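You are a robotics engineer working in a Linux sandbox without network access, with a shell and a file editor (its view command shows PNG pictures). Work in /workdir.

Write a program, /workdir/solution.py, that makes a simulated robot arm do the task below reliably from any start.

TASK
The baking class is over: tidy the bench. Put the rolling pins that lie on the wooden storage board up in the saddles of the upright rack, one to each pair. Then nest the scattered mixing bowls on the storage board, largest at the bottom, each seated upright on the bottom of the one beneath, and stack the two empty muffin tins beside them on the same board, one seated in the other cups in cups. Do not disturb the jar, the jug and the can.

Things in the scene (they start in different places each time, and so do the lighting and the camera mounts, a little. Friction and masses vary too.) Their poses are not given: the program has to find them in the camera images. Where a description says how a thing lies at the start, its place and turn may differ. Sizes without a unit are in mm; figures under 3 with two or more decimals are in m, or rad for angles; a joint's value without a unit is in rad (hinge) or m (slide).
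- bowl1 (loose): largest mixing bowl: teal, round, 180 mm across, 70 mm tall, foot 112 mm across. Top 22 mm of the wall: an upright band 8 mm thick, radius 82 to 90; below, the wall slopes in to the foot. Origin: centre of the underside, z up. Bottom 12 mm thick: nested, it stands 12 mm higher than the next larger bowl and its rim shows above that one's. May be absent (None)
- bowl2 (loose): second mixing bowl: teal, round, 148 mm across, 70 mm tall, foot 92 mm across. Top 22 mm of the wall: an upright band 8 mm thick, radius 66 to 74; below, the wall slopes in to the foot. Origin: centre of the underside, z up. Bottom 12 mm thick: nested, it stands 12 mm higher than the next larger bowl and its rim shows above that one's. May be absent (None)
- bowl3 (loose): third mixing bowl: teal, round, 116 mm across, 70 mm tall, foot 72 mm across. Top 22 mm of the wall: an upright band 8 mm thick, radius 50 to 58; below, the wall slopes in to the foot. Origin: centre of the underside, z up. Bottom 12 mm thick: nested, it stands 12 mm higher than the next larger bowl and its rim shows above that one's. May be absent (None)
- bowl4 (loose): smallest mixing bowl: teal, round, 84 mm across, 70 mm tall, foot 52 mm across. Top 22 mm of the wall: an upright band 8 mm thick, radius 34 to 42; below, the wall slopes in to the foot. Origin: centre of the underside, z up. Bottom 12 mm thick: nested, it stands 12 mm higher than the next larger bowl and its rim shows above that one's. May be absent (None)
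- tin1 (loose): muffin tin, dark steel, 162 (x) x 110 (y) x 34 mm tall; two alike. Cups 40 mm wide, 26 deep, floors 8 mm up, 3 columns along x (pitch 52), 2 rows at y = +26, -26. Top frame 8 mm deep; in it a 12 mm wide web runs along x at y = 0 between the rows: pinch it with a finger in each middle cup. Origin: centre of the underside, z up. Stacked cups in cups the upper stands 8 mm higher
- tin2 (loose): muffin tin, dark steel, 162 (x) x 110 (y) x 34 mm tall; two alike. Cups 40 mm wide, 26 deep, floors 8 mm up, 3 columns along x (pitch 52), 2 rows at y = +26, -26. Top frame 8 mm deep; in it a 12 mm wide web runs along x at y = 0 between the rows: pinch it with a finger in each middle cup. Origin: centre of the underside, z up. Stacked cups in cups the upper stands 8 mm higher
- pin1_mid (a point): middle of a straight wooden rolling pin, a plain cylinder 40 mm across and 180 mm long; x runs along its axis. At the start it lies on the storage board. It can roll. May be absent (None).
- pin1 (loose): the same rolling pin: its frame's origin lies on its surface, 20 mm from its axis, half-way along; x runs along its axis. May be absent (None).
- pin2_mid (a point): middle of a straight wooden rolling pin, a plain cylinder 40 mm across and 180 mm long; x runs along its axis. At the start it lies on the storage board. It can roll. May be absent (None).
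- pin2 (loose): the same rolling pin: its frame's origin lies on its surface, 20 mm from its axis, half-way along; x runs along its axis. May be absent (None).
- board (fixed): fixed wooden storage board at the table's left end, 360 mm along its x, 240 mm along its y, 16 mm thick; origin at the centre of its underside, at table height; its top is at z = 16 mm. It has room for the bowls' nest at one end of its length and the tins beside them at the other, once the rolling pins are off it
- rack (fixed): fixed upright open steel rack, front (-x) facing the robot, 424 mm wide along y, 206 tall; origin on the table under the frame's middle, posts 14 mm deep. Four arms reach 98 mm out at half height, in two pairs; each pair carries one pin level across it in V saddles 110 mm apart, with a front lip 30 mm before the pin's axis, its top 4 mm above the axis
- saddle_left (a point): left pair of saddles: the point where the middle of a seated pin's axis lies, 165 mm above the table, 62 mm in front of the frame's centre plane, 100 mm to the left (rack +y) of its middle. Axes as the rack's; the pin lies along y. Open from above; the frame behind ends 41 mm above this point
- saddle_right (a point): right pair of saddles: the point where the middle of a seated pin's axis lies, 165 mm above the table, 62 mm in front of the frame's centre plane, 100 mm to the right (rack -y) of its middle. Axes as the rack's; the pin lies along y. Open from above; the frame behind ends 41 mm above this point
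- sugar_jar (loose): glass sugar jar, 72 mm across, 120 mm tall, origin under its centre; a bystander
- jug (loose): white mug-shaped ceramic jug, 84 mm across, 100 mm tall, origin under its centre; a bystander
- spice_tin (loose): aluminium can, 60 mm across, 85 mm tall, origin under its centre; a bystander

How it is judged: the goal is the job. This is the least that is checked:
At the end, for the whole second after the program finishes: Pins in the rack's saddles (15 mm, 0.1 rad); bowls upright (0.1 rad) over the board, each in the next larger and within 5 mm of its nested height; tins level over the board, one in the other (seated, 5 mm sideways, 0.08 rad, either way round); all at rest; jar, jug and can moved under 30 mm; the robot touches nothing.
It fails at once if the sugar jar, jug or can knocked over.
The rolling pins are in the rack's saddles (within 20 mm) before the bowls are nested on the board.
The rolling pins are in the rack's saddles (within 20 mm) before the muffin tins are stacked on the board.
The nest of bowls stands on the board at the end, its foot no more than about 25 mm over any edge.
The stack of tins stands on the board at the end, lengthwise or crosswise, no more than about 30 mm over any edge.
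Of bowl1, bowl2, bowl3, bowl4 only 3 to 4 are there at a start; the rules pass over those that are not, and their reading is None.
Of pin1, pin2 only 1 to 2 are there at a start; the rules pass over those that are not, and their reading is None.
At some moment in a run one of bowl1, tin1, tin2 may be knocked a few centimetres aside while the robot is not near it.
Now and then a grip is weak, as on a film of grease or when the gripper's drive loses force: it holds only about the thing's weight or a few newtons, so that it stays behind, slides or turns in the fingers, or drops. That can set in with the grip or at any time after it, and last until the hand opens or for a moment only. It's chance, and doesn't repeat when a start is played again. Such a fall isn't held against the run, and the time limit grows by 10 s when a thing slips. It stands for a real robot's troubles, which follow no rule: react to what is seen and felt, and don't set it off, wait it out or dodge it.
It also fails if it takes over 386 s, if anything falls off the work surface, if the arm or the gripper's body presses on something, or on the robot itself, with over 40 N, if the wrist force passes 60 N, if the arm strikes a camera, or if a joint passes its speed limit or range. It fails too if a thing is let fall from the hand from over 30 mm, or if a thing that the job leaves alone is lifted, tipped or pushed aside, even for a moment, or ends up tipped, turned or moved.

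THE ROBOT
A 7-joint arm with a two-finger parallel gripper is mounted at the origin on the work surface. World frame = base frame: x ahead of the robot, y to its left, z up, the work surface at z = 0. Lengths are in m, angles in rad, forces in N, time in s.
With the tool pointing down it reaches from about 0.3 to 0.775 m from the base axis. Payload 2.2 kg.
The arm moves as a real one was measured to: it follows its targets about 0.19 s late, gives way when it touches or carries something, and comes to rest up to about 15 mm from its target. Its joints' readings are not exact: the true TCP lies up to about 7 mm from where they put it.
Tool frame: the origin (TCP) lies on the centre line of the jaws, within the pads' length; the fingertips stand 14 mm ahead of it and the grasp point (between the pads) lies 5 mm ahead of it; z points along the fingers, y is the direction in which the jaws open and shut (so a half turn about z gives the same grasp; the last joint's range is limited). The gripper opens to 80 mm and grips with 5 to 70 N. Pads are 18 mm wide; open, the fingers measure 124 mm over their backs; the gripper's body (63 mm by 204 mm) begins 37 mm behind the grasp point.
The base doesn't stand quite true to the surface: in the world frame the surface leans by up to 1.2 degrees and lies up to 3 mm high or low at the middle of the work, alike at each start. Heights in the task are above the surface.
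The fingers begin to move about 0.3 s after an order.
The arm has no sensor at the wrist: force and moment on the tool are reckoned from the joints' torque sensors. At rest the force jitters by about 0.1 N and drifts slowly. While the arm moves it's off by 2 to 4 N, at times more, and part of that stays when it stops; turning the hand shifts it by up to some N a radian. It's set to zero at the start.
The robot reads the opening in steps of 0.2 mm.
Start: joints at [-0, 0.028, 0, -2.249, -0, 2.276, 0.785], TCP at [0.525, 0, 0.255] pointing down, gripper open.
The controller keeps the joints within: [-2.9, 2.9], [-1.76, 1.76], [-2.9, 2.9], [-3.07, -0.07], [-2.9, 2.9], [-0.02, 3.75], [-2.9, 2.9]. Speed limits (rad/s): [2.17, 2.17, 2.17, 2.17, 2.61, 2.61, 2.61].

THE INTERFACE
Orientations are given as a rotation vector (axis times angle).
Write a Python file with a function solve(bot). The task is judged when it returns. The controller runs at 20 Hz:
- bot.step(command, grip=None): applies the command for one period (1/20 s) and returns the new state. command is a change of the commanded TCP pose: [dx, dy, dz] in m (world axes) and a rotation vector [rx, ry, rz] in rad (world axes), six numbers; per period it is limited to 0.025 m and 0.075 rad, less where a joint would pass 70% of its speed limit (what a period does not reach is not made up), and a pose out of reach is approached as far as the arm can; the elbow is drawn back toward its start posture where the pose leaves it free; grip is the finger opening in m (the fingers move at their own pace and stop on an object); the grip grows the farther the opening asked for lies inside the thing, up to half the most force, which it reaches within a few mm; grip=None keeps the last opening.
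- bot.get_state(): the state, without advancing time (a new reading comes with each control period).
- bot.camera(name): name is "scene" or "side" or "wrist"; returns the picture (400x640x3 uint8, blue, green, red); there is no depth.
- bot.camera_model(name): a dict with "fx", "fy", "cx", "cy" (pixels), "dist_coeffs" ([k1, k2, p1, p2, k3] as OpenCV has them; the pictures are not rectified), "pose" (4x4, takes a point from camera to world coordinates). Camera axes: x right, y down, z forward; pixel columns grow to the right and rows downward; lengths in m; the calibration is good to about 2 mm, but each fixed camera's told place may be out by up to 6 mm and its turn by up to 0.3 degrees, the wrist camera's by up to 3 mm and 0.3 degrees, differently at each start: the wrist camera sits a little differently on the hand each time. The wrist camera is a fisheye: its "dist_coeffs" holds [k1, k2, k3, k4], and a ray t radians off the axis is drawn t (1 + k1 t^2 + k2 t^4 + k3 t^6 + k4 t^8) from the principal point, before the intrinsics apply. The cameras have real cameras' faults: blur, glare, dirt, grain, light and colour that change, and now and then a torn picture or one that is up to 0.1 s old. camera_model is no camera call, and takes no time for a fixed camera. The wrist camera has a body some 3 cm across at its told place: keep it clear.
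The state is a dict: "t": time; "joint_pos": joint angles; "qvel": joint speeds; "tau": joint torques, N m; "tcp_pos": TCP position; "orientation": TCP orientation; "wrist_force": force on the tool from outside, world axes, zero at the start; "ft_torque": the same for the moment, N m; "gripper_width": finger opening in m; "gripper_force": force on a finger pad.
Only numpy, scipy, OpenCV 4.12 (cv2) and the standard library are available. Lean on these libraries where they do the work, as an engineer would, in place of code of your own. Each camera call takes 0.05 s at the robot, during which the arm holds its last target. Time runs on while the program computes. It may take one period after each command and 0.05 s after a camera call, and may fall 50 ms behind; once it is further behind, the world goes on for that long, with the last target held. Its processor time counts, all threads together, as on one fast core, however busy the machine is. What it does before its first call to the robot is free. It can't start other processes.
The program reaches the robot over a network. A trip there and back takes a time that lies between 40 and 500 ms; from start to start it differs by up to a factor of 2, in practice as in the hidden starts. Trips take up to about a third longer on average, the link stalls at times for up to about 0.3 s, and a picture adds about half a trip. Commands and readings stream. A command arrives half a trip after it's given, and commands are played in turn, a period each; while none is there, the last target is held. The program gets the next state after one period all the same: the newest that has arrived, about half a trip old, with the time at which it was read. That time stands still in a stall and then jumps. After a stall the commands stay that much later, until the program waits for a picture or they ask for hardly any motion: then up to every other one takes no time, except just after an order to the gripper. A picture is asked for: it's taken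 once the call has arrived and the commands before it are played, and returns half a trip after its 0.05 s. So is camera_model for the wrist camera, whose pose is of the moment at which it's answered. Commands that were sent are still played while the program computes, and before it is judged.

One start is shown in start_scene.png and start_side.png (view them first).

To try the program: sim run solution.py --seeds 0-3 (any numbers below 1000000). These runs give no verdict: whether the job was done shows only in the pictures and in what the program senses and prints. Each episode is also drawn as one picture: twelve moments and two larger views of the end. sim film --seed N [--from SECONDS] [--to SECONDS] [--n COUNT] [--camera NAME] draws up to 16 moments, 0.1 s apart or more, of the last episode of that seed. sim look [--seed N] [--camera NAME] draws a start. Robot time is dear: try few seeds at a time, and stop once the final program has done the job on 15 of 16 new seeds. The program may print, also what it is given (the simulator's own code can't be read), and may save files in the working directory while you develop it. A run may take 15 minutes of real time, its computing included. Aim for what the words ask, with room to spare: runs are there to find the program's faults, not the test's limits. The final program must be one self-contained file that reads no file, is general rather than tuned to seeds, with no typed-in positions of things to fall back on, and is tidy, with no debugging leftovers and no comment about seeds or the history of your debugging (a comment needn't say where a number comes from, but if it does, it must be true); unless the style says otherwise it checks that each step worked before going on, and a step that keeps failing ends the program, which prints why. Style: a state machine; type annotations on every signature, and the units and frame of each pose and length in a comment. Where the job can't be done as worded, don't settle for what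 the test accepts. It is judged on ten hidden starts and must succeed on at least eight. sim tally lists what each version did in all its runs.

```bash
cd /workdir; ls -la; sim --help; nproc; python3 -V; free -g
```

View /workdir/start_scene.png

View /workdir/start_side.png

```text
total 680
drwxr-xr-x  3 agent agent   4096 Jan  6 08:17 .
drwxr-xr-x 23 root  root    4096 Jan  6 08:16 ..
drwxr-xr-x  2 agent agent   4096 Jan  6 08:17 pics
-rw-r--r--  1 agent agent 381657 Jan  1  1970 start_scene.png
-rw-r--r--  1 agent agent 295950 Jan  1  1970 start_side.png
usage: sim [-h] {run,look,film,tally} ...

positional arguments:
  {run,look,film,tally}

options:
  -h, --help            show this help message and exit
4
Python 3.13.15
               total        used        free      shared  buff/cache   available
Mem:               7           0           7           0           0           7
Swap:              0           0           0
```

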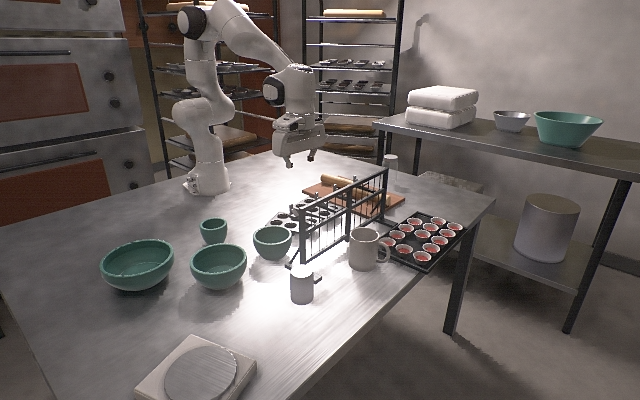

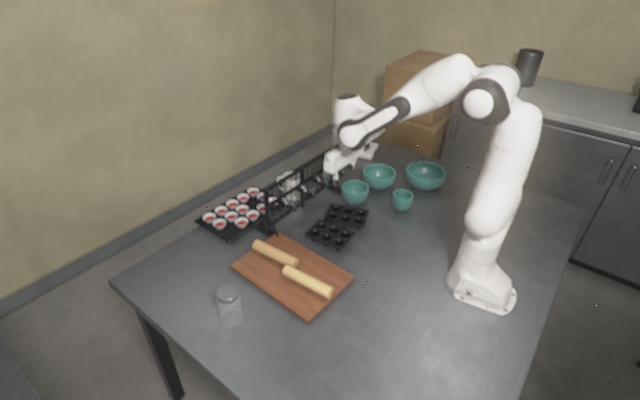

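```bash
cd /workdir; for c in run look film tally; do sim $c --help; done; sim tally; python3 -c "import cv2,scipy,numpy;print(cv2.__version__,scipy.__version__,numpy.__version__)"; pip list 2>/dev/null
```

```text
usage: sim run [-h] [--seeds SEEDS] [--film] program

positional arguments:
  program

options:
  -h, --help     show this help message and exit
  --seeds SEEDS
  --film
usage: sim look [-h] [--seed SEED] [--camera CAMERA]

options:
  -h, --help       show this help message and exit
  --seed SEED
  --camera CAMERA
usage: sim film [-h] [--seed SEED] [--from START] [--to STOP] [--n N]
                [--camera CAMERA]

options:
  -h, --help       show this help message and exit
  --seed SEED
  --from START
  --to STOP
  --n N
  --camera CAMERA
usage: sim tally [-h] [program]

positional arguments:
  program

options:
  -h, --help  show this help message and exit
no runs yet
4.12.0 1.16.1 2.3.5
```

```bash
cd /workdir; for s in 0 1 2 3 4 5; do sim look --seed $s; done; sim look --seed 0 --camera wrist; ls pics
```

```text
picture: /workdir/pics/look_1.png
picture: /workdir/pics/look_2.png
picture: /workdir/pics/look_3.png
picture: /workdir/pics/look_4.png
picture: /workdir/pics/look_5.png
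picture: /workdir/pics/look_6.png
picture: /workdir/pics/look_7.png
look_1.png
look_2.png
look_3.png
look_4.png
look_5.png
look_6.png
look_7.png
```

```bash
cd /workdir; python3 -c "
import cv2,numpy as np
ims=[cv2.imread(f'pics/look_{i}.png') for i in range(1,8)]
print([i.shape for i in ims])
cv2.imwrite('m.png',np.vstack([np.hstack(ims[0:2]),np.hstack(ims[2:4]),np.hstack(ims[4:6])]))
"
```

View /workdir/m.png

View /workdir/pics/look_7.png

```text
[(400, 640, 3), (400, 640, 3), (400, 640, 3), (400, 640, 3), (400, 640, 3), (400, 640, 3), (400, 640, 3)]
```

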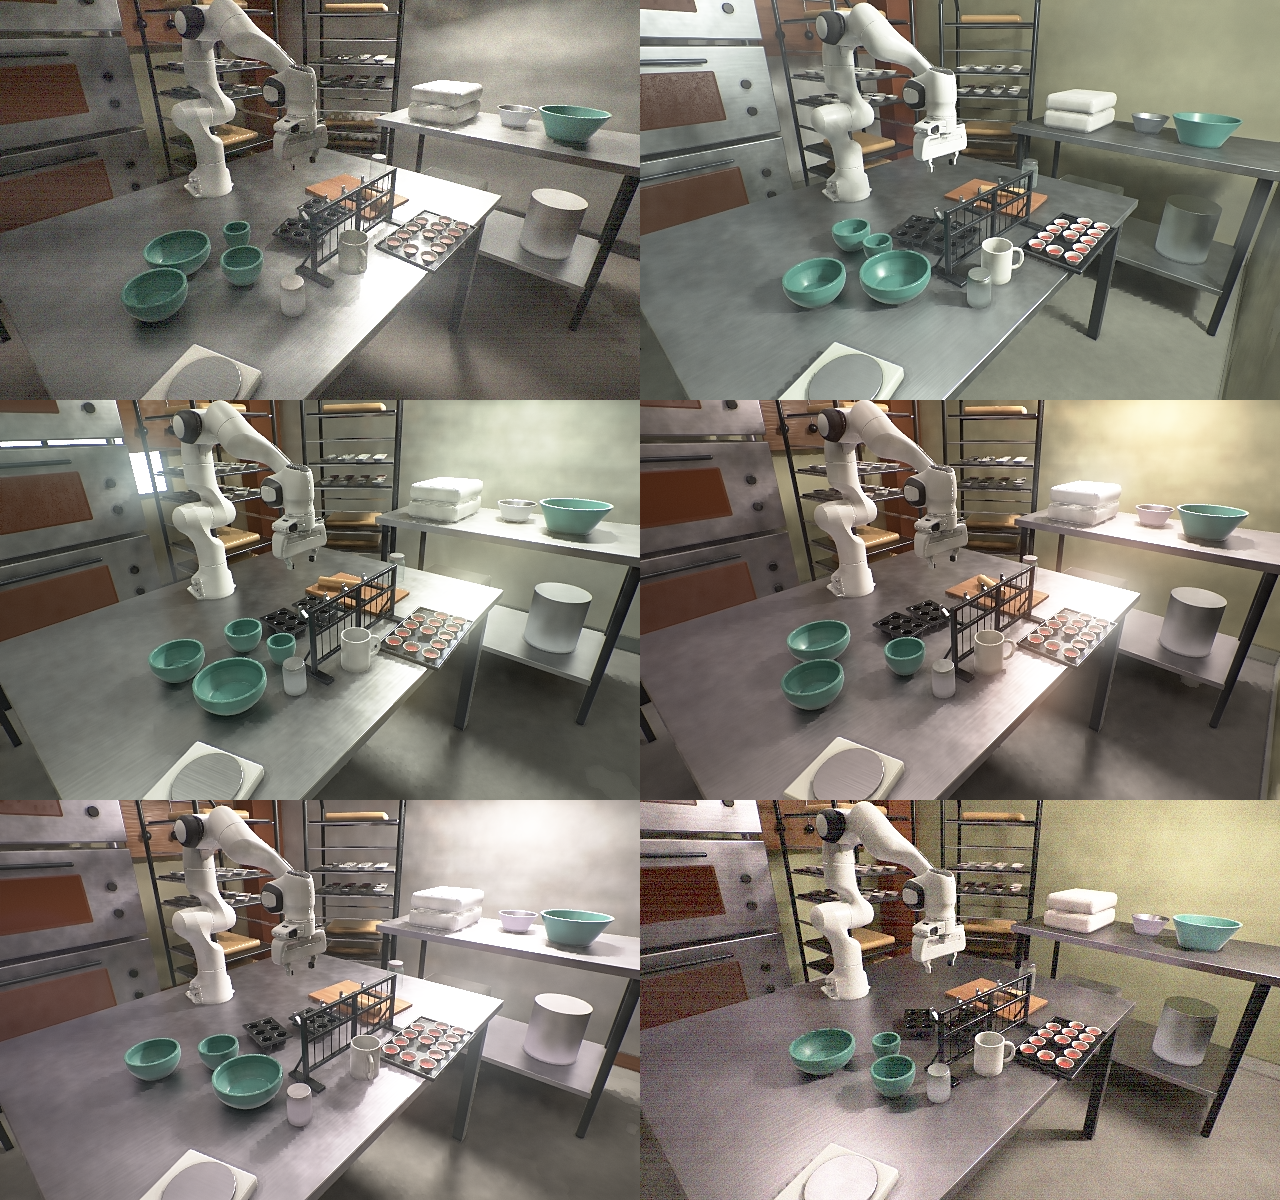

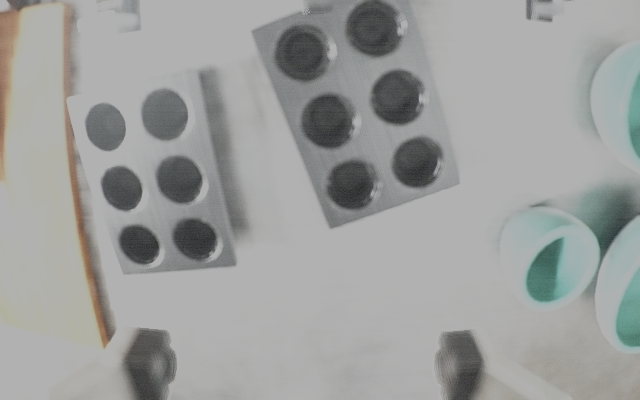

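```bash
mkdir -p /workdir/dev /workdir/data; cd /workdir; cat > dev/survey.py <<'E'
import numpy as np, pickle, time, os
from scipy.spatial.transform import Rotation as R
def solve(bot):
    log=[];shots=[]
    s=bot.get_state(); print(s)
    for c in ('scene','side','wrist'): print(c,bot.camera_model(c))
    P=np.array(s['tcp_pos']); Q=R.from_rotvec(s['orientation'])
    def shot(c,tag):
        t0=bot.get_state()['t']
        im=bot.camera(c); t1=bot.get_state()['t']; m=bot.camera_model(c); st=bot.get_state()
        shots.append(dict(c=c,tag=tag,im=im,m=m,s=st,P=P.copy(),Q=Q.as_rotvec(),t0=t0,t1=t1))
    def go(p,yaw,v=0.25,wait=20):
        nonlocal P,Q
        p=np.array(p,float); q=R.from_euler('z',yaw)*R.from_euler('x',np.pi)
        dr=(q*Q.inv()).as_rotvec(); dp=p-P
        n=int(max(np.linalg.norm(dp)/v,np.linalg.norm(dr)/0.8)*1.5*20)+4
        u=np.linspace(0,1,n+1); u=3*u*u-2*u**3
        for k in range(n):
            d=u[k+1]-u[k]
            st=bot.step(np.r_[dp*d,dr*d]); log.append((P+dp*u[k+1],st))
        P=p;Q=q
        for k in range(wait):
            st=bot.step(np.zeros(6)); log.append((P.copy(),st))
    for c in ('scene','side','wrist'): shot(c,'start')
    for i,(p,y) in enumerate([((0.45,0,0.40),0),((0.40,-0.3,0.38),0),((0.40,0.33,0.38),0),((0.42,0.35,0.22),0),((0.42,0.2,0.33),0),((0.58,0.1,0.33),0),((0.58,-0.05,0.33),0),((0.42,0.0,0.2),0),((0.42,0.0,0.2),1.57),((0.42,-0.25,0.22),0)]):
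        go(p,y); shot('wrist',i)
        if i in(1,2): shot('scene',i); shot('side',i)
    n=len(os.listdir('data'))
    pickle.dump((log,shots),open(f'data/survey_{int(time.time()*1000)}.pkl','wb'))
E
time sim run dev/survey.py --seeds 0-1; ls data pics
```

```text
seed 0: ran (38.12 s)
  peaks (forces smoothed over 0.04 s; joint_speed as a share of its limit): {'wrist_N': 1.11, 'joint_speed': 0.34}
  printed:
    {'t': 0.0, 'joint_pos': array([-1.01822318e-04,  3.06394933e-02,  1.03342247e-04, -2.25038603e+00,
           -3.37861570e-09,  2.27613767e+00,  7.85403320e-01]), 'qvel': array([-8.62715336e-04, -2.24759711e-04, -4.96810410e-04,  5.86613441e-04,
            6.37694797e-04,  1.28935514e-03, -5.97463578e-06]), 'tau': array([ -0.57834038, -29.67111826,  -0.47326418,  21.43224606,
             0.47949046,   2.43940088,   0.06342311]), 'tcp_pos': array([5.24080063e-01, 1.02572872e-06, 2.52478271e-01]), 'orientation': array([-3.14158013e+00,  7.58986629e-06,  7.67780258e-03]), 'wrist_force': array([0., 0., 0.]), 'ft_torque': array([-0.00244904, -0.00158413, -0.00368374]), 'gripper_force': 0.0, 'gripper_width': 0.080472}
    scene {'fx': 359.50000000000006, 'fy': 359.11111111111114, 'cx': 327.5388888888889, 'cy': 200.0, 'dist_coeffs': array([-5.457e-02,  6.415e-02,  2.800e-04, -1.000e-05, -2.073e-02]), 'pose': array([[ 0.76310377,  0.27836423, -0.58325466,  1.26759682],
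           [ 0.64618987, -0.31390851,  0.69562929, -0.76066323],
           [ 0.01054971, -0.90773058, -0.41942091,  0.62092971],
           [ 0.        ,  0.        ,  0.        ,  1.        ]])}
    side {'fx': 384.49444444444447, 'fy': 384.49444444444447, 'cx': 319.5, 'cy': 199.5, 'dist_coeffs': array([-0.,  0.,  0.,  0.,  0.]), 'pose': array([[-0.7866804 , -0.36176159,  0.50026242, -0.15116998],
           [-0.61732238,  0.45195055, -0.64393616,  1.00030418],
           [ 0.00685749, -0.81539515, -0.57886417,  0.95906849],
           [ 0.        ,  0.        ,  0.        ,  1.        ]])}
    wrist {'fx': 419.3, 'fy': 419.0, 'cx': 319.5, 'cy': 199.5, 'dist_coeffs': array([-0.012,  0.   ,  0.   ,  0.   ]), 'pose': array([[ 6.15051469e-04, -9.21150812e-01, -3.89205348e-01,
             6.10487788e-01],
           [-9.99999278e-01, -1.64645433e-04, -1.19059965e-03,
            -5.70077325e-03],
           [ 1.03264095e-03,  3.89205799e-01, -9.21150248e-01,
             3.30947529e-01],
           [ 0.00000000e+00,  0.00000000e+00,  0.00000000e+00,
             1.00000000e+00]])}
seed 1: ran (38.64 s)
  peaks (forces smoothed over 0.04 s; joint_speed as a share of its limit): {'wrist_N': 1.07, 'joint_speed': 0.34}
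  printed:
    {'t': 0.0, 'joint_pos': array([-9.97156720e-05,  3.06414239e-02,  1.00404342e-04, -2.25038813e+00,
            5.91723043e-07,  2.27614324e+00,  7.85399156e-01]), 'qvel': array([-0.00072904,  0.00011474,  0.0012473 ,  0.00137745,  0.00075245,
            0.00059546,  0.00025593]), 'tau': array([ -0.57266668, -29.62890057,  -0.45296859,  21.48250151,
             0.51709746,   2.45561544,   0.06276209]), 'tcp_pos': array([5.24080229e-01, 6.42782147e-07, 2.52476838e-01]), 'orientation': array([-3.14157976e+00,  2.96087040e-06,  7.67537540e-03]), 'wrist_force': array([0., 0., 0.]), 'ft_torque': array([ 0.00363515, -0.00831707,  0.00246069]), 'gripper_force': 0.0, 'gripper_width': 0.080472}
    scene {'fx': 359.50000000000006, 'fy': 359.11111111111114, 'cx': 327.5388888888889, 'cy': 200.0, 'dist_coeffs': array([-5.457e-02,  6.415e-02,  2.800e-04, -1.000e-05, -2.073e-02]), 'pose': array([[ 0.77042897,  0.26020505, -0.58200734,  1.27021972],
           [ 0.63730367, -0.29024019,  0.713866  , -0.7813764 ],
           [ 0.01682962, -0.92089846, -0.38943908,  0.58216058],
           [ 0.        ,  0.        ,  0.        ,  1.        ]])}
    side {'fx': 384.49444444444447, 'fy': 384.49444444444447, 'cx': 319.5, 'cy': 199.5, 'dist_coeffs': array([-0.,  0.,  0.,  0.,  0.]), 'pose': array([[-0.80266978, -0.33130133,  0.49594419, -0.15153896],
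           [-0.59587449,  0.48113259, -0.6429969 ,  1.01436884],
           [-0.02558918, -0.81163468, -0.58360461,  0.97374647],
           [ 0.        ,  0.        ,  0.        ,  1.        ]])}
    wrist {'fx': 419.3, 'fy': 419.0, 'cx': 319.5, 'cy': 199.5, 'dist_coeffs': array([-0.012,  0.   ,  0.   ,  0.   ]), 'pose': array([[ 6.15113031e-04, -9.21150866e-01, -3.89205220e-01,
             6.10487857e-01],
           [-9.99999277e-01, -1.64633077e-04, -1.19078743e-03,
            -5.70226831e-03],
           [ 1.03281882e-03,  3.89205671e-01, -9.21150302e-01,
             3.30949099e-01],
           [ 0.00000000e+00,  0.00000000e+00,  0.00000000e+00,
             1.00000000e+00]])}
seed 0 drawn, picture: /workdir/pics/film_2_0.png
seed 1 drawn, picture: /workdir/pics/film_2_1.png
2 run
data:
survey_1799223856545.pkl
survey_1799223857812.pkl

pics:
film_2_0.png
film_2_1.png
look_1.png
look_2.png
look_3.png
look_4.png
look_5.png
look_6.png
look_7.png

real	0m32.079s
user	0m0.060s
sys	0m0.009s
```

```bash
cd /workdir; cat > dev/mont.py <<'E'
import cv2,numpy as np
def mont(ims,cols=3,path='m.png',scale=1):
    ims=list(ims)
    while len(ims)%cols: ims.append(np.zeros_like(ims[0]))
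    m=np.vstack([np.hstack(ims[i:i+cols]) for i in range(0,len(ims),cols)])
    if scale!=1: m=cv2.resize(m,None,fx=scale,fy=scale,interpolation=cv2.INTER_AREA if scale<1 else cv2.INTER_CUBIC)
    cv2.imwrite(path,m)
E
cat > dev/a.py <<'E'
import pickle,glob,numpy as np
from mont import mont
from scipy.spatial.transform import Rotation as R
np.set_printoptions(precision=4,suppress=True,linewidth=200)
for i,f in enumerate(sorted(glob.glob('data/survey*'))):
    log,shots=pickle.load(open(f,'rb'))
    mont([s['im'] for s in shots if s['c']=='wrist']+[s['im'] for s in shots if s['c']=='side'][1:2],3,f'm{i}.png')
    for s in shots:
        st=s['s']
        print(s['c'],s['tag'],round(s['t0'],2),round(s['t1'],2),round(st['t'],2),(st['tcp_pos']-s['P'])*1000,(R.from_rotvec(st['orientation'])*R.from_rotvec(s['Q']).inv()).as_rotvec(),st['wrist_force'])
        if s['c']=='wrist':
            T=np.eye(4);T[:3,:3]=R.from_rotvec(st['orientation']).as_matrix();T[:3,3]=st['tcp_pos']
            X=np.linalg.inv(T)@s['m']['pose']; print('      ',X[:3,3],R.from_matrix(X[:3,:3]).as_rotvec())
    if i==0:
        for P,st in log[40:130]: print(round(st['t'],2),P,st['tcp_pos'],st['wrist_force'])
E
python3 dev/a.py
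```

View /workdir/m0.png

View /workdir/m1.png

```text
scene start 0.07 0.34 0.34 [ 0.0008 -0.0001  0.0001] [-0. -0.  0.] [-0.1329 -0.2355  0.0798]
side start 0.34 0.61 0.61 [ 0.0006 -0.0031 -0.0012] [-0. -0. -0.] [ 0.044  -0.3283 -0.0107]
wrist start 0.61 0.87 1.02 [ 0.0002 -0.0008 -0.0001] [ 0. -0. -0.] [ 0.2387 -0.2065 -0.044 ]
       [ 0.086   0.0057 -0.0789] [-0.3107 -0.3089  1.5481]
wrist 0 3.17 3.45 3.59 [ 4.7966 -0.0001 -2.2857] [-0.     -0.0087 -0.    ] [-0.2265  0.1203 -0.7122]
       [ 0.086   0.0057 -0.0789] [-0.3107 -0.3089  1.5481]
wrist 1 6.59 6.87 7.03 [-4.8148  3.6591 -2.0962] [-0.0043  0.0147 -0.0083] [-0.7048  1.1325 -0.8067]
       [ 0.086   0.0057 -0.0789] [-0.3107 -0.3089  1.5481]
scene 1 7.03 7.28 7.28 [-4.8007  3.6762 -2.1139] [-0.0043  0.0148 -0.0082] [-0.5513  1.3805 -0.8101]
side 1 7.28 7.54 7.54 [-4.7909  3.6881 -2.1117] [-0.0043  0.0148 -0.0082] [-0.5119  1.3051 -0.7659]
wrist 2 12.49 12.82 12.96 [-4.4163 -3.9185 -2.8037] [0.0038 0.0128 0.0066] [-0.0259  0.3105 -0.4716]
       [ 0.086   0.0057 -0.0789] [-0.3107 -0.3089  1.5481]
scene 2 12.96 13.22 13.22 [-4.3923 -3.9454 -2.8368] [0.0038 0.0129 0.0065] [ 0.0461  0.2762 -0.4571]
side 2 13.22 13.48 13.48 [-4.3727 -3.9694 -2.8345] [0.0038 0.0129 0.0064] [-0.3163  0.1562 -0.474 ]
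wrist 3 15.62 15.91 16.05 [-2.0507 -3.0053 -3.3854] [-0.0055  0.0188  0.0056] [-0.8142  0.6275 -0.556 ]
       [ 0.086   0.0057 -0.0789] [-0.3107 -0.3089  1.5481]
wrist 4 18.35 18.68 18.82 [ 4.7646  2.7223 -3.8506] [-0.0054 -0.0084 -0.0106] [0.3757 0.3553 0.1215]
       [ 0.086   0.0057 -0.0789] [-0.3107 -0.3089  1.5481]
wrist 5 21.12 21.39 21.54 [-1.3173 -1.6364 -3.9927] [-0.0134 -0.0171 -0.0088] [-0.443   0.9698 -0.2731]
       [ 0.086   0.0057 -0.0789] [-0.3107 -0.3089  1.5481]
wrist 6 23.64 23.93 24.3 [ 4.1314 -1.1717 -4.1353] [-0.0165 -0.0104 -0.0075] [-0.291  -0.3183 -0.8771]
       [ 0.086   0.0058 -0.0789] [-0.3107 -0.3088  1.5482]
wrist 7 26.75 27.2 27.34 [ 1.7156 -0.792  -3.4664] [0.0038 0.0201 0.01  ] [-0.7141 -0.5114 -1.3111]
       [ 0.086   0.0057 -0.0789] [-0.3107 -0.3089  1.5481]
wrist 8 31.44 32.08 32.23 [ 1.6786  1.4779 -3.6107] [ 0.01    0.0205 -0.0152] [-7.5848 -5.1922  0.2541]
       [ 0.086   0.0057 -0.0789] [-0.3107 -0.3089  1.5481]
wrist 9 36.32 36.6 36.75 [-2.2882  1.8286 -1.6963] [-0.0075 -0.0157  0.013 ] [-1.6959  0.4079  0.2404]
       [ 0.086   0.0057 -0.0789] [-0.3107 -0.3089  1.5481]
3.07 [0.45 0.   0.4 ] [ 0.4548 -0.      0.3977] [-0.0681  0.0585 -0.762 ]
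3.12 [0.45 0.   0.4 ] [0.4548 0.     0.3977] [-0.0029  0.0845 -0.8478]
3.17 [0.45 0.   0.4 ] [ 0.4548 -0.      0.3977] [-0.0643  0.0233 -0.8911]
3.65 [ 0.4499 -0.0006  0.4   ] [ 0.4548 -0.      0.3977] [-0.2079  0.0641 -0.7323]
3.7 [ 0.4496 -0.0022  0.3999] [ 0.4548 -0.      0.3977] [-0.2144  0.094  -0.7726]
3.75 [ 0.4492 -0.0048  0.3997] [0.4548 0.     0.3977] [-0.18    0.0916 -0.8562]
3.8 [ 0.4486 -0.0084  0.3994] [ 0.4548 -0.      0.3977] [-0.2189  0.0422 -0.7845]
3.84 [ 0.4479 -0.0129  0.3991] [ 0.4548 -0.      0.3977] [-0.2427 -0.0053 -0.7815]
3.9 [ 0.447  -0.0182  0.3988] [ 0.4548 -0.      0.3977] [-0.1628 -0.044  -0.7857]
3.94 [ 0.4459 -0.0243  0.3984] [ 0.4548 -0.      0.3977] [-0.3395  0.1337 -0.7533]
4.0 [ 0.4448 -0.0312  0.3979] [ 0.4547 -0.0001  0.3976] [-0.5851  0.8729 -0.4454]
4.05 [ 0.4435 -0.0387  0.3974] [ 0.4546 -0.0008  0.3974] [-0.5221  1.7072 -0.7794]
4.1 [ 0.4422 -0.0469  0.3969] [ 0.4544 -0.0024  0.3971] [-0.4112  1.2107 -0.5644]
4.15 [ 0.4407 -0.0556  0.3963] [ 0.4542 -0.0052  0.3966] [-0.2961  2.4707 -0.1911]
4.2 [ 0.4392 -0.0648  0.3957] [ 0.4538 -0.0092  0.3961] [-0.4203  1.7897 -0.0549]
4.25 [ 0.4376 -0.0745  0.395 ] [ 0.4534 -0.0145  0.3955] [0.8537 1.1127 0.0257]
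4.3 [ 0.4359 -0.0845  0.3944] [ 0.4528 -0.0211  0.3949] [ 0.3626  1.1815 -1.9007]
4.34 [ 0.4342 -0.0949  0.3937] [ 0.4521 -0.0273  0.3943] [-1.2327  0.7516 -1.3775]
4.4 [ 0.4324 -0.1056  0.393 ] [ 0.4509 -0.037   0.3935] [-0.3956  0.7496 -1.0724]
4.45 [ 0.4306 -0.1165  0.3922] [ 0.4496 -0.046   0.3929] [ 0.0823  0.3255 -0.8374]
4.5 [ 0.4287 -0.1276  0.3915] [ 0.4481 -0.0554  0.3924] [-0.3657  0.0332 -0.5403]
4.55 [ 0.4269 -0.1388  0.3907] [ 0.4464 -0.0653  0.3918] [-0.285   0.9808 -0.8909]
4.59 [ 0.425 -0.15   0.39 ] [ 0.4448 -0.0737  0.3914] [-0.8217  0.6824 -0.3478]
4.65 [ 0.4231 -0.1612  0.3893] [ 0.4424 -0.0859  0.3908] [-0.0633  0.4368 -0.8751]
4.7 [ 0.4213 -0.1724  0.3885] [ 0.4401 -0.0965  0.3904] [-0.2012  0.9192  0.3781]
4.75 [ 0.4194 -0.1835  0.3878] [ 0.4376 -0.1073  0.39  ] [ 0.0624 -0.0003 -1.1109]
4.79 [ 0.4176 -0.1944  0.387 ] [ 0.4353 -0.1164  0.3898] [-1.0824  1.2064 -1.0728]
4.84 [ 0.4158 -0.2051  0.3863] [ 0.4323 -0.1273  0.3895] [-0.3396  0.4069  0.0271]
4.9 [ 0.4141 -0.2155  0.3856] [ 0.4285 -0.1399  0.3892] [-0.4404  0.3269 -0.5548]
4.94 [ 0.4124 -0.2255  0.385 ] [ 0.4255 -0.1488  0.3888] [-1.3401  0.8489 -0.8228]
5.0 [ 0.4108 -0.2352  0.3843] [ 0.4214 -0.1611  0.3881] [-0.9708  0.392  -0.9884]
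5.05 [ 0.4093 -0.2444  0.3837] [ 0.4181 -0.1716  0.3873] [-0.3407  0.4205 -0.6455]
5.1 [ 0.4078 -0.2531  0.3831] [ 0.415  -0.1819  0.3863] [-1.4551  0.5924 -0.2089]
5.15 [ 0.4065 -0.2613  0.3826] [ 0.4123 -0.192   0.3854] [-1.9203  0.3336  0.4207]
5.2 [ 0.4052 -0.2688  0.3821] [ 0.41   -0.202   0.3846] [-0.4875  0.8    -1.0104]
5.24 [ 0.4041 -0.2757  0.3816] [ 0.4083 -0.2102  0.3839] [-0.2585  0.8756 -1.4983]
5.29 [ 0.403  -0.2818  0.3812] [ 0.4064 -0.2198  0.3832] [-0.0231  0.9215 -0.3321]
5.34 [ 0.4021 -0.2871  0.3809] [ 0.4048 -0.2291  0.3825] [-1.0049  0.8656  0.3018]
5.4 [ 0.4014 -0.2916  0.3806] [ 0.4031 -0.2395  0.3818] [-0.4566 -0.304  -1.2721]
5.44 [ 0.4008 -0.2952  0.3803] [ 0.402  -0.2466  0.3812] [-0.2977 -0.6838  0.0084]
5.5 [ 0.4004 -0.2978  0.3801] [ 0.4006 -0.2559  0.3805] [-0.3701  0.3241 -0.9603]
5.55 [ 0.4001 -0.2994  0.38  ] [ 0.3995 -0.2632  0.3799] [-0.3566  1.3946  0.265 ]
5.58 [ 0.4  -0.3   0.38] [ 0.3988 -0.2678  0.3796] [-1.0823 -0.1057 -0.6446]
5.65 [ 0.4  -0.3   0.38] [ 0.3976 -0.2759  0.3789] [-0.8041 -0.3039 -0.2541]
5.7 [ 0.4  -0.3   0.38] [ 0.3969 -0.2811  0.3785] [-0.0601 -0.3299 -1.3445]
5.73 [ 0.4  -0.3   0.38] [ 0.3966 -0.2841  0.3782] [-0.209  -0.1725  0.8426]
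5.79 [ 0.4  -0.3   0.38] [ 0.396  -0.2885  0.3778] [-0.1912  0.4808 -0.9617]
5.84 [ 0.4  -0.3   0.38] [ 0.3957 -0.2914  0.3775] [ 0.2848  0.471  -0.4539]
5.9 [ 0.4  -0.3   0.38] [ 0.3955 -0.2938  0.3773] [-0.5446 -0.6888 -0.2682]
5.95 [ 0.4  -0.3   0.38] [ 0.3954 -0.2951  0.3771] [ 0.0676 -0.4435 -0.9417]
6.0 [ 0.4  -0.3   0.38] [ 0.3954 -0.2958  0.377 ] [-0.062   0.5095 -0.5483]
6.04 [ 0.4  -0.3   0.38] [ 0.3954 -0.296   0.377 ] [-0.5209  0.6369 -0.5277]
6.1 [ 0.4  -0.3   0.38] [ 0.3956 -0.296   0.3771] [-0.4424  1.3638 -1.1003]
6.14 [ 0.4  -0.3   0.38] [ 0.3957 -0.2959  0.3772] [-0.3166  0.9974 -0.9058]
6.19 [ 0.4  -0.3   0.38] [ 0.3958 -0.2957  0.3774] [-0.0141  0.7326 -0.9179]
6.24 [ 0.4  -0.3   0.38] [ 0.3958 -0.2956  0.3775] [-0.0474  0.5351 -1.2869]
6.3 [ 0.4  -0.3   0.38] [ 0.3959 -0.2955  0.3776] [-0.069   0.898  -1.0856]
6.35 [ 0.4  -0.3   0.38] [ 0.3958 -0.2956  0.3777] [ 0.2306  1.0275 -0.8991]
6.4 [ 0.4  -0.3   0.38] [ 0.3957 -0.2956  0.3778] [ 0.2263  0.644  -0.6957]
6.44 [ 0.4  -0.3   0.38] [ 0.3957 -0.2957  0.3779] [ 0.0545  0.7678 -0.6804]
6.49 [ 0.4  -0.3   0.38] [ 0.3956 -0.2958  0.3779] [-0.1107  0.6967 -0.3626]
6.55 [ 0.4  -0.3   0.38] [ 0.3955 -0.296   0.378 ] [-0.3512  0.5868 -0.4902]
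6.59 [ 0.4  -0.3   0.38] [ 0.3954 -0.2961  0.378 ] [-0.3198  0.8084 -0.4106]
7.58 [ 0.4    -0.2997  0.38  ] [ 0.3952 -0.2963  0.3779] [-0.5061  1.1838 -0.7409]
7.64 [ 0.4    -0.2988  0.38  ] [ 0.3952 -0.2963  0.3779] [-0.4618  1.2268 -0.7692]
7.69 [ 0.4    -0.2973  0.38  ] [ 0.3952 -0.2963  0.3779] [-0.3908  1.2661 -0.7916]
7.73 [ 0.4    -0.2953  0.38  ] [ 0.3952 -0.2963  0.3779] [-0.4578  1.2515 -0.7704]
7.78 [ 0.4    -0.2927  0.38  ] [ 0.3952 -0.2963  0.3779] [-0.473   1.3075 -0.952 ]
7.83 [ 0.4    -0.2896  0.38  ] [ 0.3953 -0.2962  0.3779] [-0.5089  1.0831 -0.6322]
7.89 [ 0.4   -0.286  0.38 ] [ 0.3954 -0.296   0.378 ] [-0.2997  0.9485 -0.565 ]
7.94 [ 0.4    -0.2819  0.38  ] [ 0.3957 -0.2957  0.378 ] [-0.4428  0.4422 -1.0575]
7.97 [ 0.4    -0.2773  0.38  ] [ 0.396  -0.2952  0.3781] [-0.6608  0.0024 -0.5288]
8.03 [ 0.4    -0.2723  0.38  ] [ 0.3966 -0.2944  0.3781] [-0.5778  0.5455 -0.37  ]
8.09 [ 0.4    -0.2668  0.38  ] [ 0.3978 -0.2927  0.3783] [-0.287   0.8928 -0.2268]
8.13 [ 0.4    -0.2608  0.38  ] [ 0.3988 -0.2913  0.3783] [-0.7192 -0.0094 -0.3969]
8.18 [ 0.4    -0.2544  0.38  ] [ 0.4002 -0.2892  0.3783] [-0.5681 -0.4696 -0.1635]
8.24 [ 0.4    -0.2477  0.38  ] [ 0.4018 -0.2861  0.3778] [-1.1611 -0.9202 -0.1127]
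8.29 [ 0.4    -0.2405  0.38  ] [ 0.403  -0.2827  0.3773] [-0.8914 -0.8393  0.4021]
8.32 [ 0.4    -0.2329  0.38  ] [ 0.4038 -0.28    0.3769] [-0.64   -1.3211  0.6635]
8.38 [ 0.4   -0.225  0.38 ] [ 0.4048 -0.2748  0.3763] [-1.3523  0.4017 -0.2277]
8.43 [ 0.4    -0.2168  0.38  ] [ 0.4054 -0.2698  0.376 ] [-0.377  -0.6733 -0.3667]
8.48 [ 0.4    -0.2082  0.38  ] [ 0.4059 -0.2643  0.3759] [ 0.1929 -0.5979 -0.356 ]
8.54 [ 0.4    -0.1993  0.38  ] [ 0.4062 -0.2572  0.3759] [-0.7245  0.8901 -0.384 ]
8.58 [ 0.4    -0.1901  0.38  ] [ 0.4063 -0.2517  0.376 ] [-0.4642 -0.5115 -1.4171]
8.64 [ 0.4    -0.1806  0.38  ] [ 0.4064 -0.2436  0.3762] [-0.7155  0.5162  0.5267]
8.69 [ 0.4    -0.1709  0.38  ] [ 0.4064 -0.2363  0.3764] [-0.7041 -0.1483 -0.3433]
8.73 [ 0.4    -0.1609  0.38  ] [ 0.4063 -0.2299  0.3766] [ 0.3564  0.3584 -0.8316]
8.79 [ 0.4    -0.1507  0.38  ] [ 0.4063 -0.2204  0.3768] [-0.9663 -0.0137 -0.6101]
8.83 [ 0.4    -0.1402  0.38  ] [ 0.4064 -0.2132  0.377 ] [-0.8126 -0.1952 -0.1248]
8.89 [ 0.4    -0.1295  0.38  ] [ 0.4066 -0.2026  0.3771] [-1.0275  0.0863 -0.5116]
scene start 0.09 0.41 0.41 [0.0005 0.0007 0.0018] [-0. -0. -0.] [-0.1009  0.2112  0.017 ]
side start 0.41 0.74 0.74 [-0.0011  0.0015 -0.0011] [-0.  0.  0.] [-0.0877  0.1205  0.0083]
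wrist start 0.74 1.06 1.25 [0.0013 0.0005 0.0014] [-0. -0.  0.] [-0.0844  0.2704  0.1269]
       [ 0.086   0.0057 -0.0789] [-0.3107 -0.3089  1.5481]
wrist 0 3.39 3.75 3.92 [ 4.7972  0.0003 -2.284 ] [-0.     -0.0087 -0.    ] [0.2153 1.3828 0.1535]
       [ 0.086   0.0057 -0.0789] [-0.3107 -0.3089  1.5481]
wrist 1 6.91 7.23 7.42 [-4.824   3.6474 -2.1012] [-0.0043  0.0148 -0.0083] [0.7354 0.5931 0.3346]
       [ 0.086   0.0057 -0.0789] [-0.3107 -0.3089  1.5481]
scene 1 7.42 7.74 7.74 [-4.7907  3.6894 -2.1115] [-0.0043  0.0148 -0.0082] [0.943  0.6487 0.4382]
side 1 7.74 8.07 8.07 [-4.7911  3.6889 -2.1088] [-0.0043  0.0148 -0.0082] [0.9512 0.6756 0.4702]
wrist 2 13.02 13.34 13.53 [-4.4473 -3.9072 -2.8156] [0.0037 0.0129 0.0066] [0.3164 1.1077 1.2929]
       [ 0.086   0.0057 -0.0789] [-0.3107 -0.3089  1.5481]
scene 2 13.53 13.83 13.83 [-4.3852 -3.9804 -2.8284] [0.0038 0.013  0.0064] [0.4748 1.1898 0.8802]
side 2 13.83 14.14 14.14 [-4.385  -3.98   -2.8266] [0.0038 0.013  0.0064] [0.3257 1.29   0.8777]
wrist 3 16.27 16.63 16.82 [-2.0613 -3.0048 -3.4054] [-0.0056  0.0188  0.0056] [-1.0667  0.5218  0.6144]
       [ 0.086   0.0057 -0.0789] [-0.3107 -0.3089  1.5481]
wrist 4 19.11 19.44 19.64 [ 4.7784  2.7111 -3.853 ] [-0.0054 -0.0084 -0.0106] [ 1.0225 -0.5108 -0.1361]
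       [ 0.086   0.0057 -0.0789] [-0.3107 -0.3089  1.5481]
wrist 5 21.93 22.27 22.45 [-1.3494 -1.6446 -3.9597] [-0.0134 -0.0171 -0.0088] [0.1318 0.697  0.5124]
       [ 0.086   0.0057 -0.0789] [-0.3107 -0.3089  1.5481]
wrist 6 24.55 24.88 25.06 [ 4.0898 -1.2352 -4.1004] [-0.0165 -0.0104 -0.0076] [ 0.1951  1.1535 -0.0497]
       [ 0.086   0.0057 -0.0789] [-0.3107 -0.3089  1.5481]
wrist 7 27.5 27.84 28.02 [ 1.7235 -0.7938 -3.4748] [0.0038 0.0202 0.01  ] [ 0.62    0.6523 -0.4344]
       [ 0.086   0.0057 -0.0789] [-0.3107 -0.3089  1.5481]
wrist 8 32.12 32.45 32.62 [ 1.6734  1.4719 -3.6234] [ 0.01    0.0206 -0.0152] [0.0452 6.3845 0.3879]
       [ 0.086   0.0057 -0.0789] [-0.3107 -0.3089  1.5481]
wrist 9 36.73 37.07 37.25 [-2.2909  1.8275 -1.6983] [-0.0075 -0.0157  0.013 ] [-0.1362  0.6764 -0.0129]
       [ 0.086   0.0057 -0.0789] [-0.3107 -0.3089  1.5481]
```

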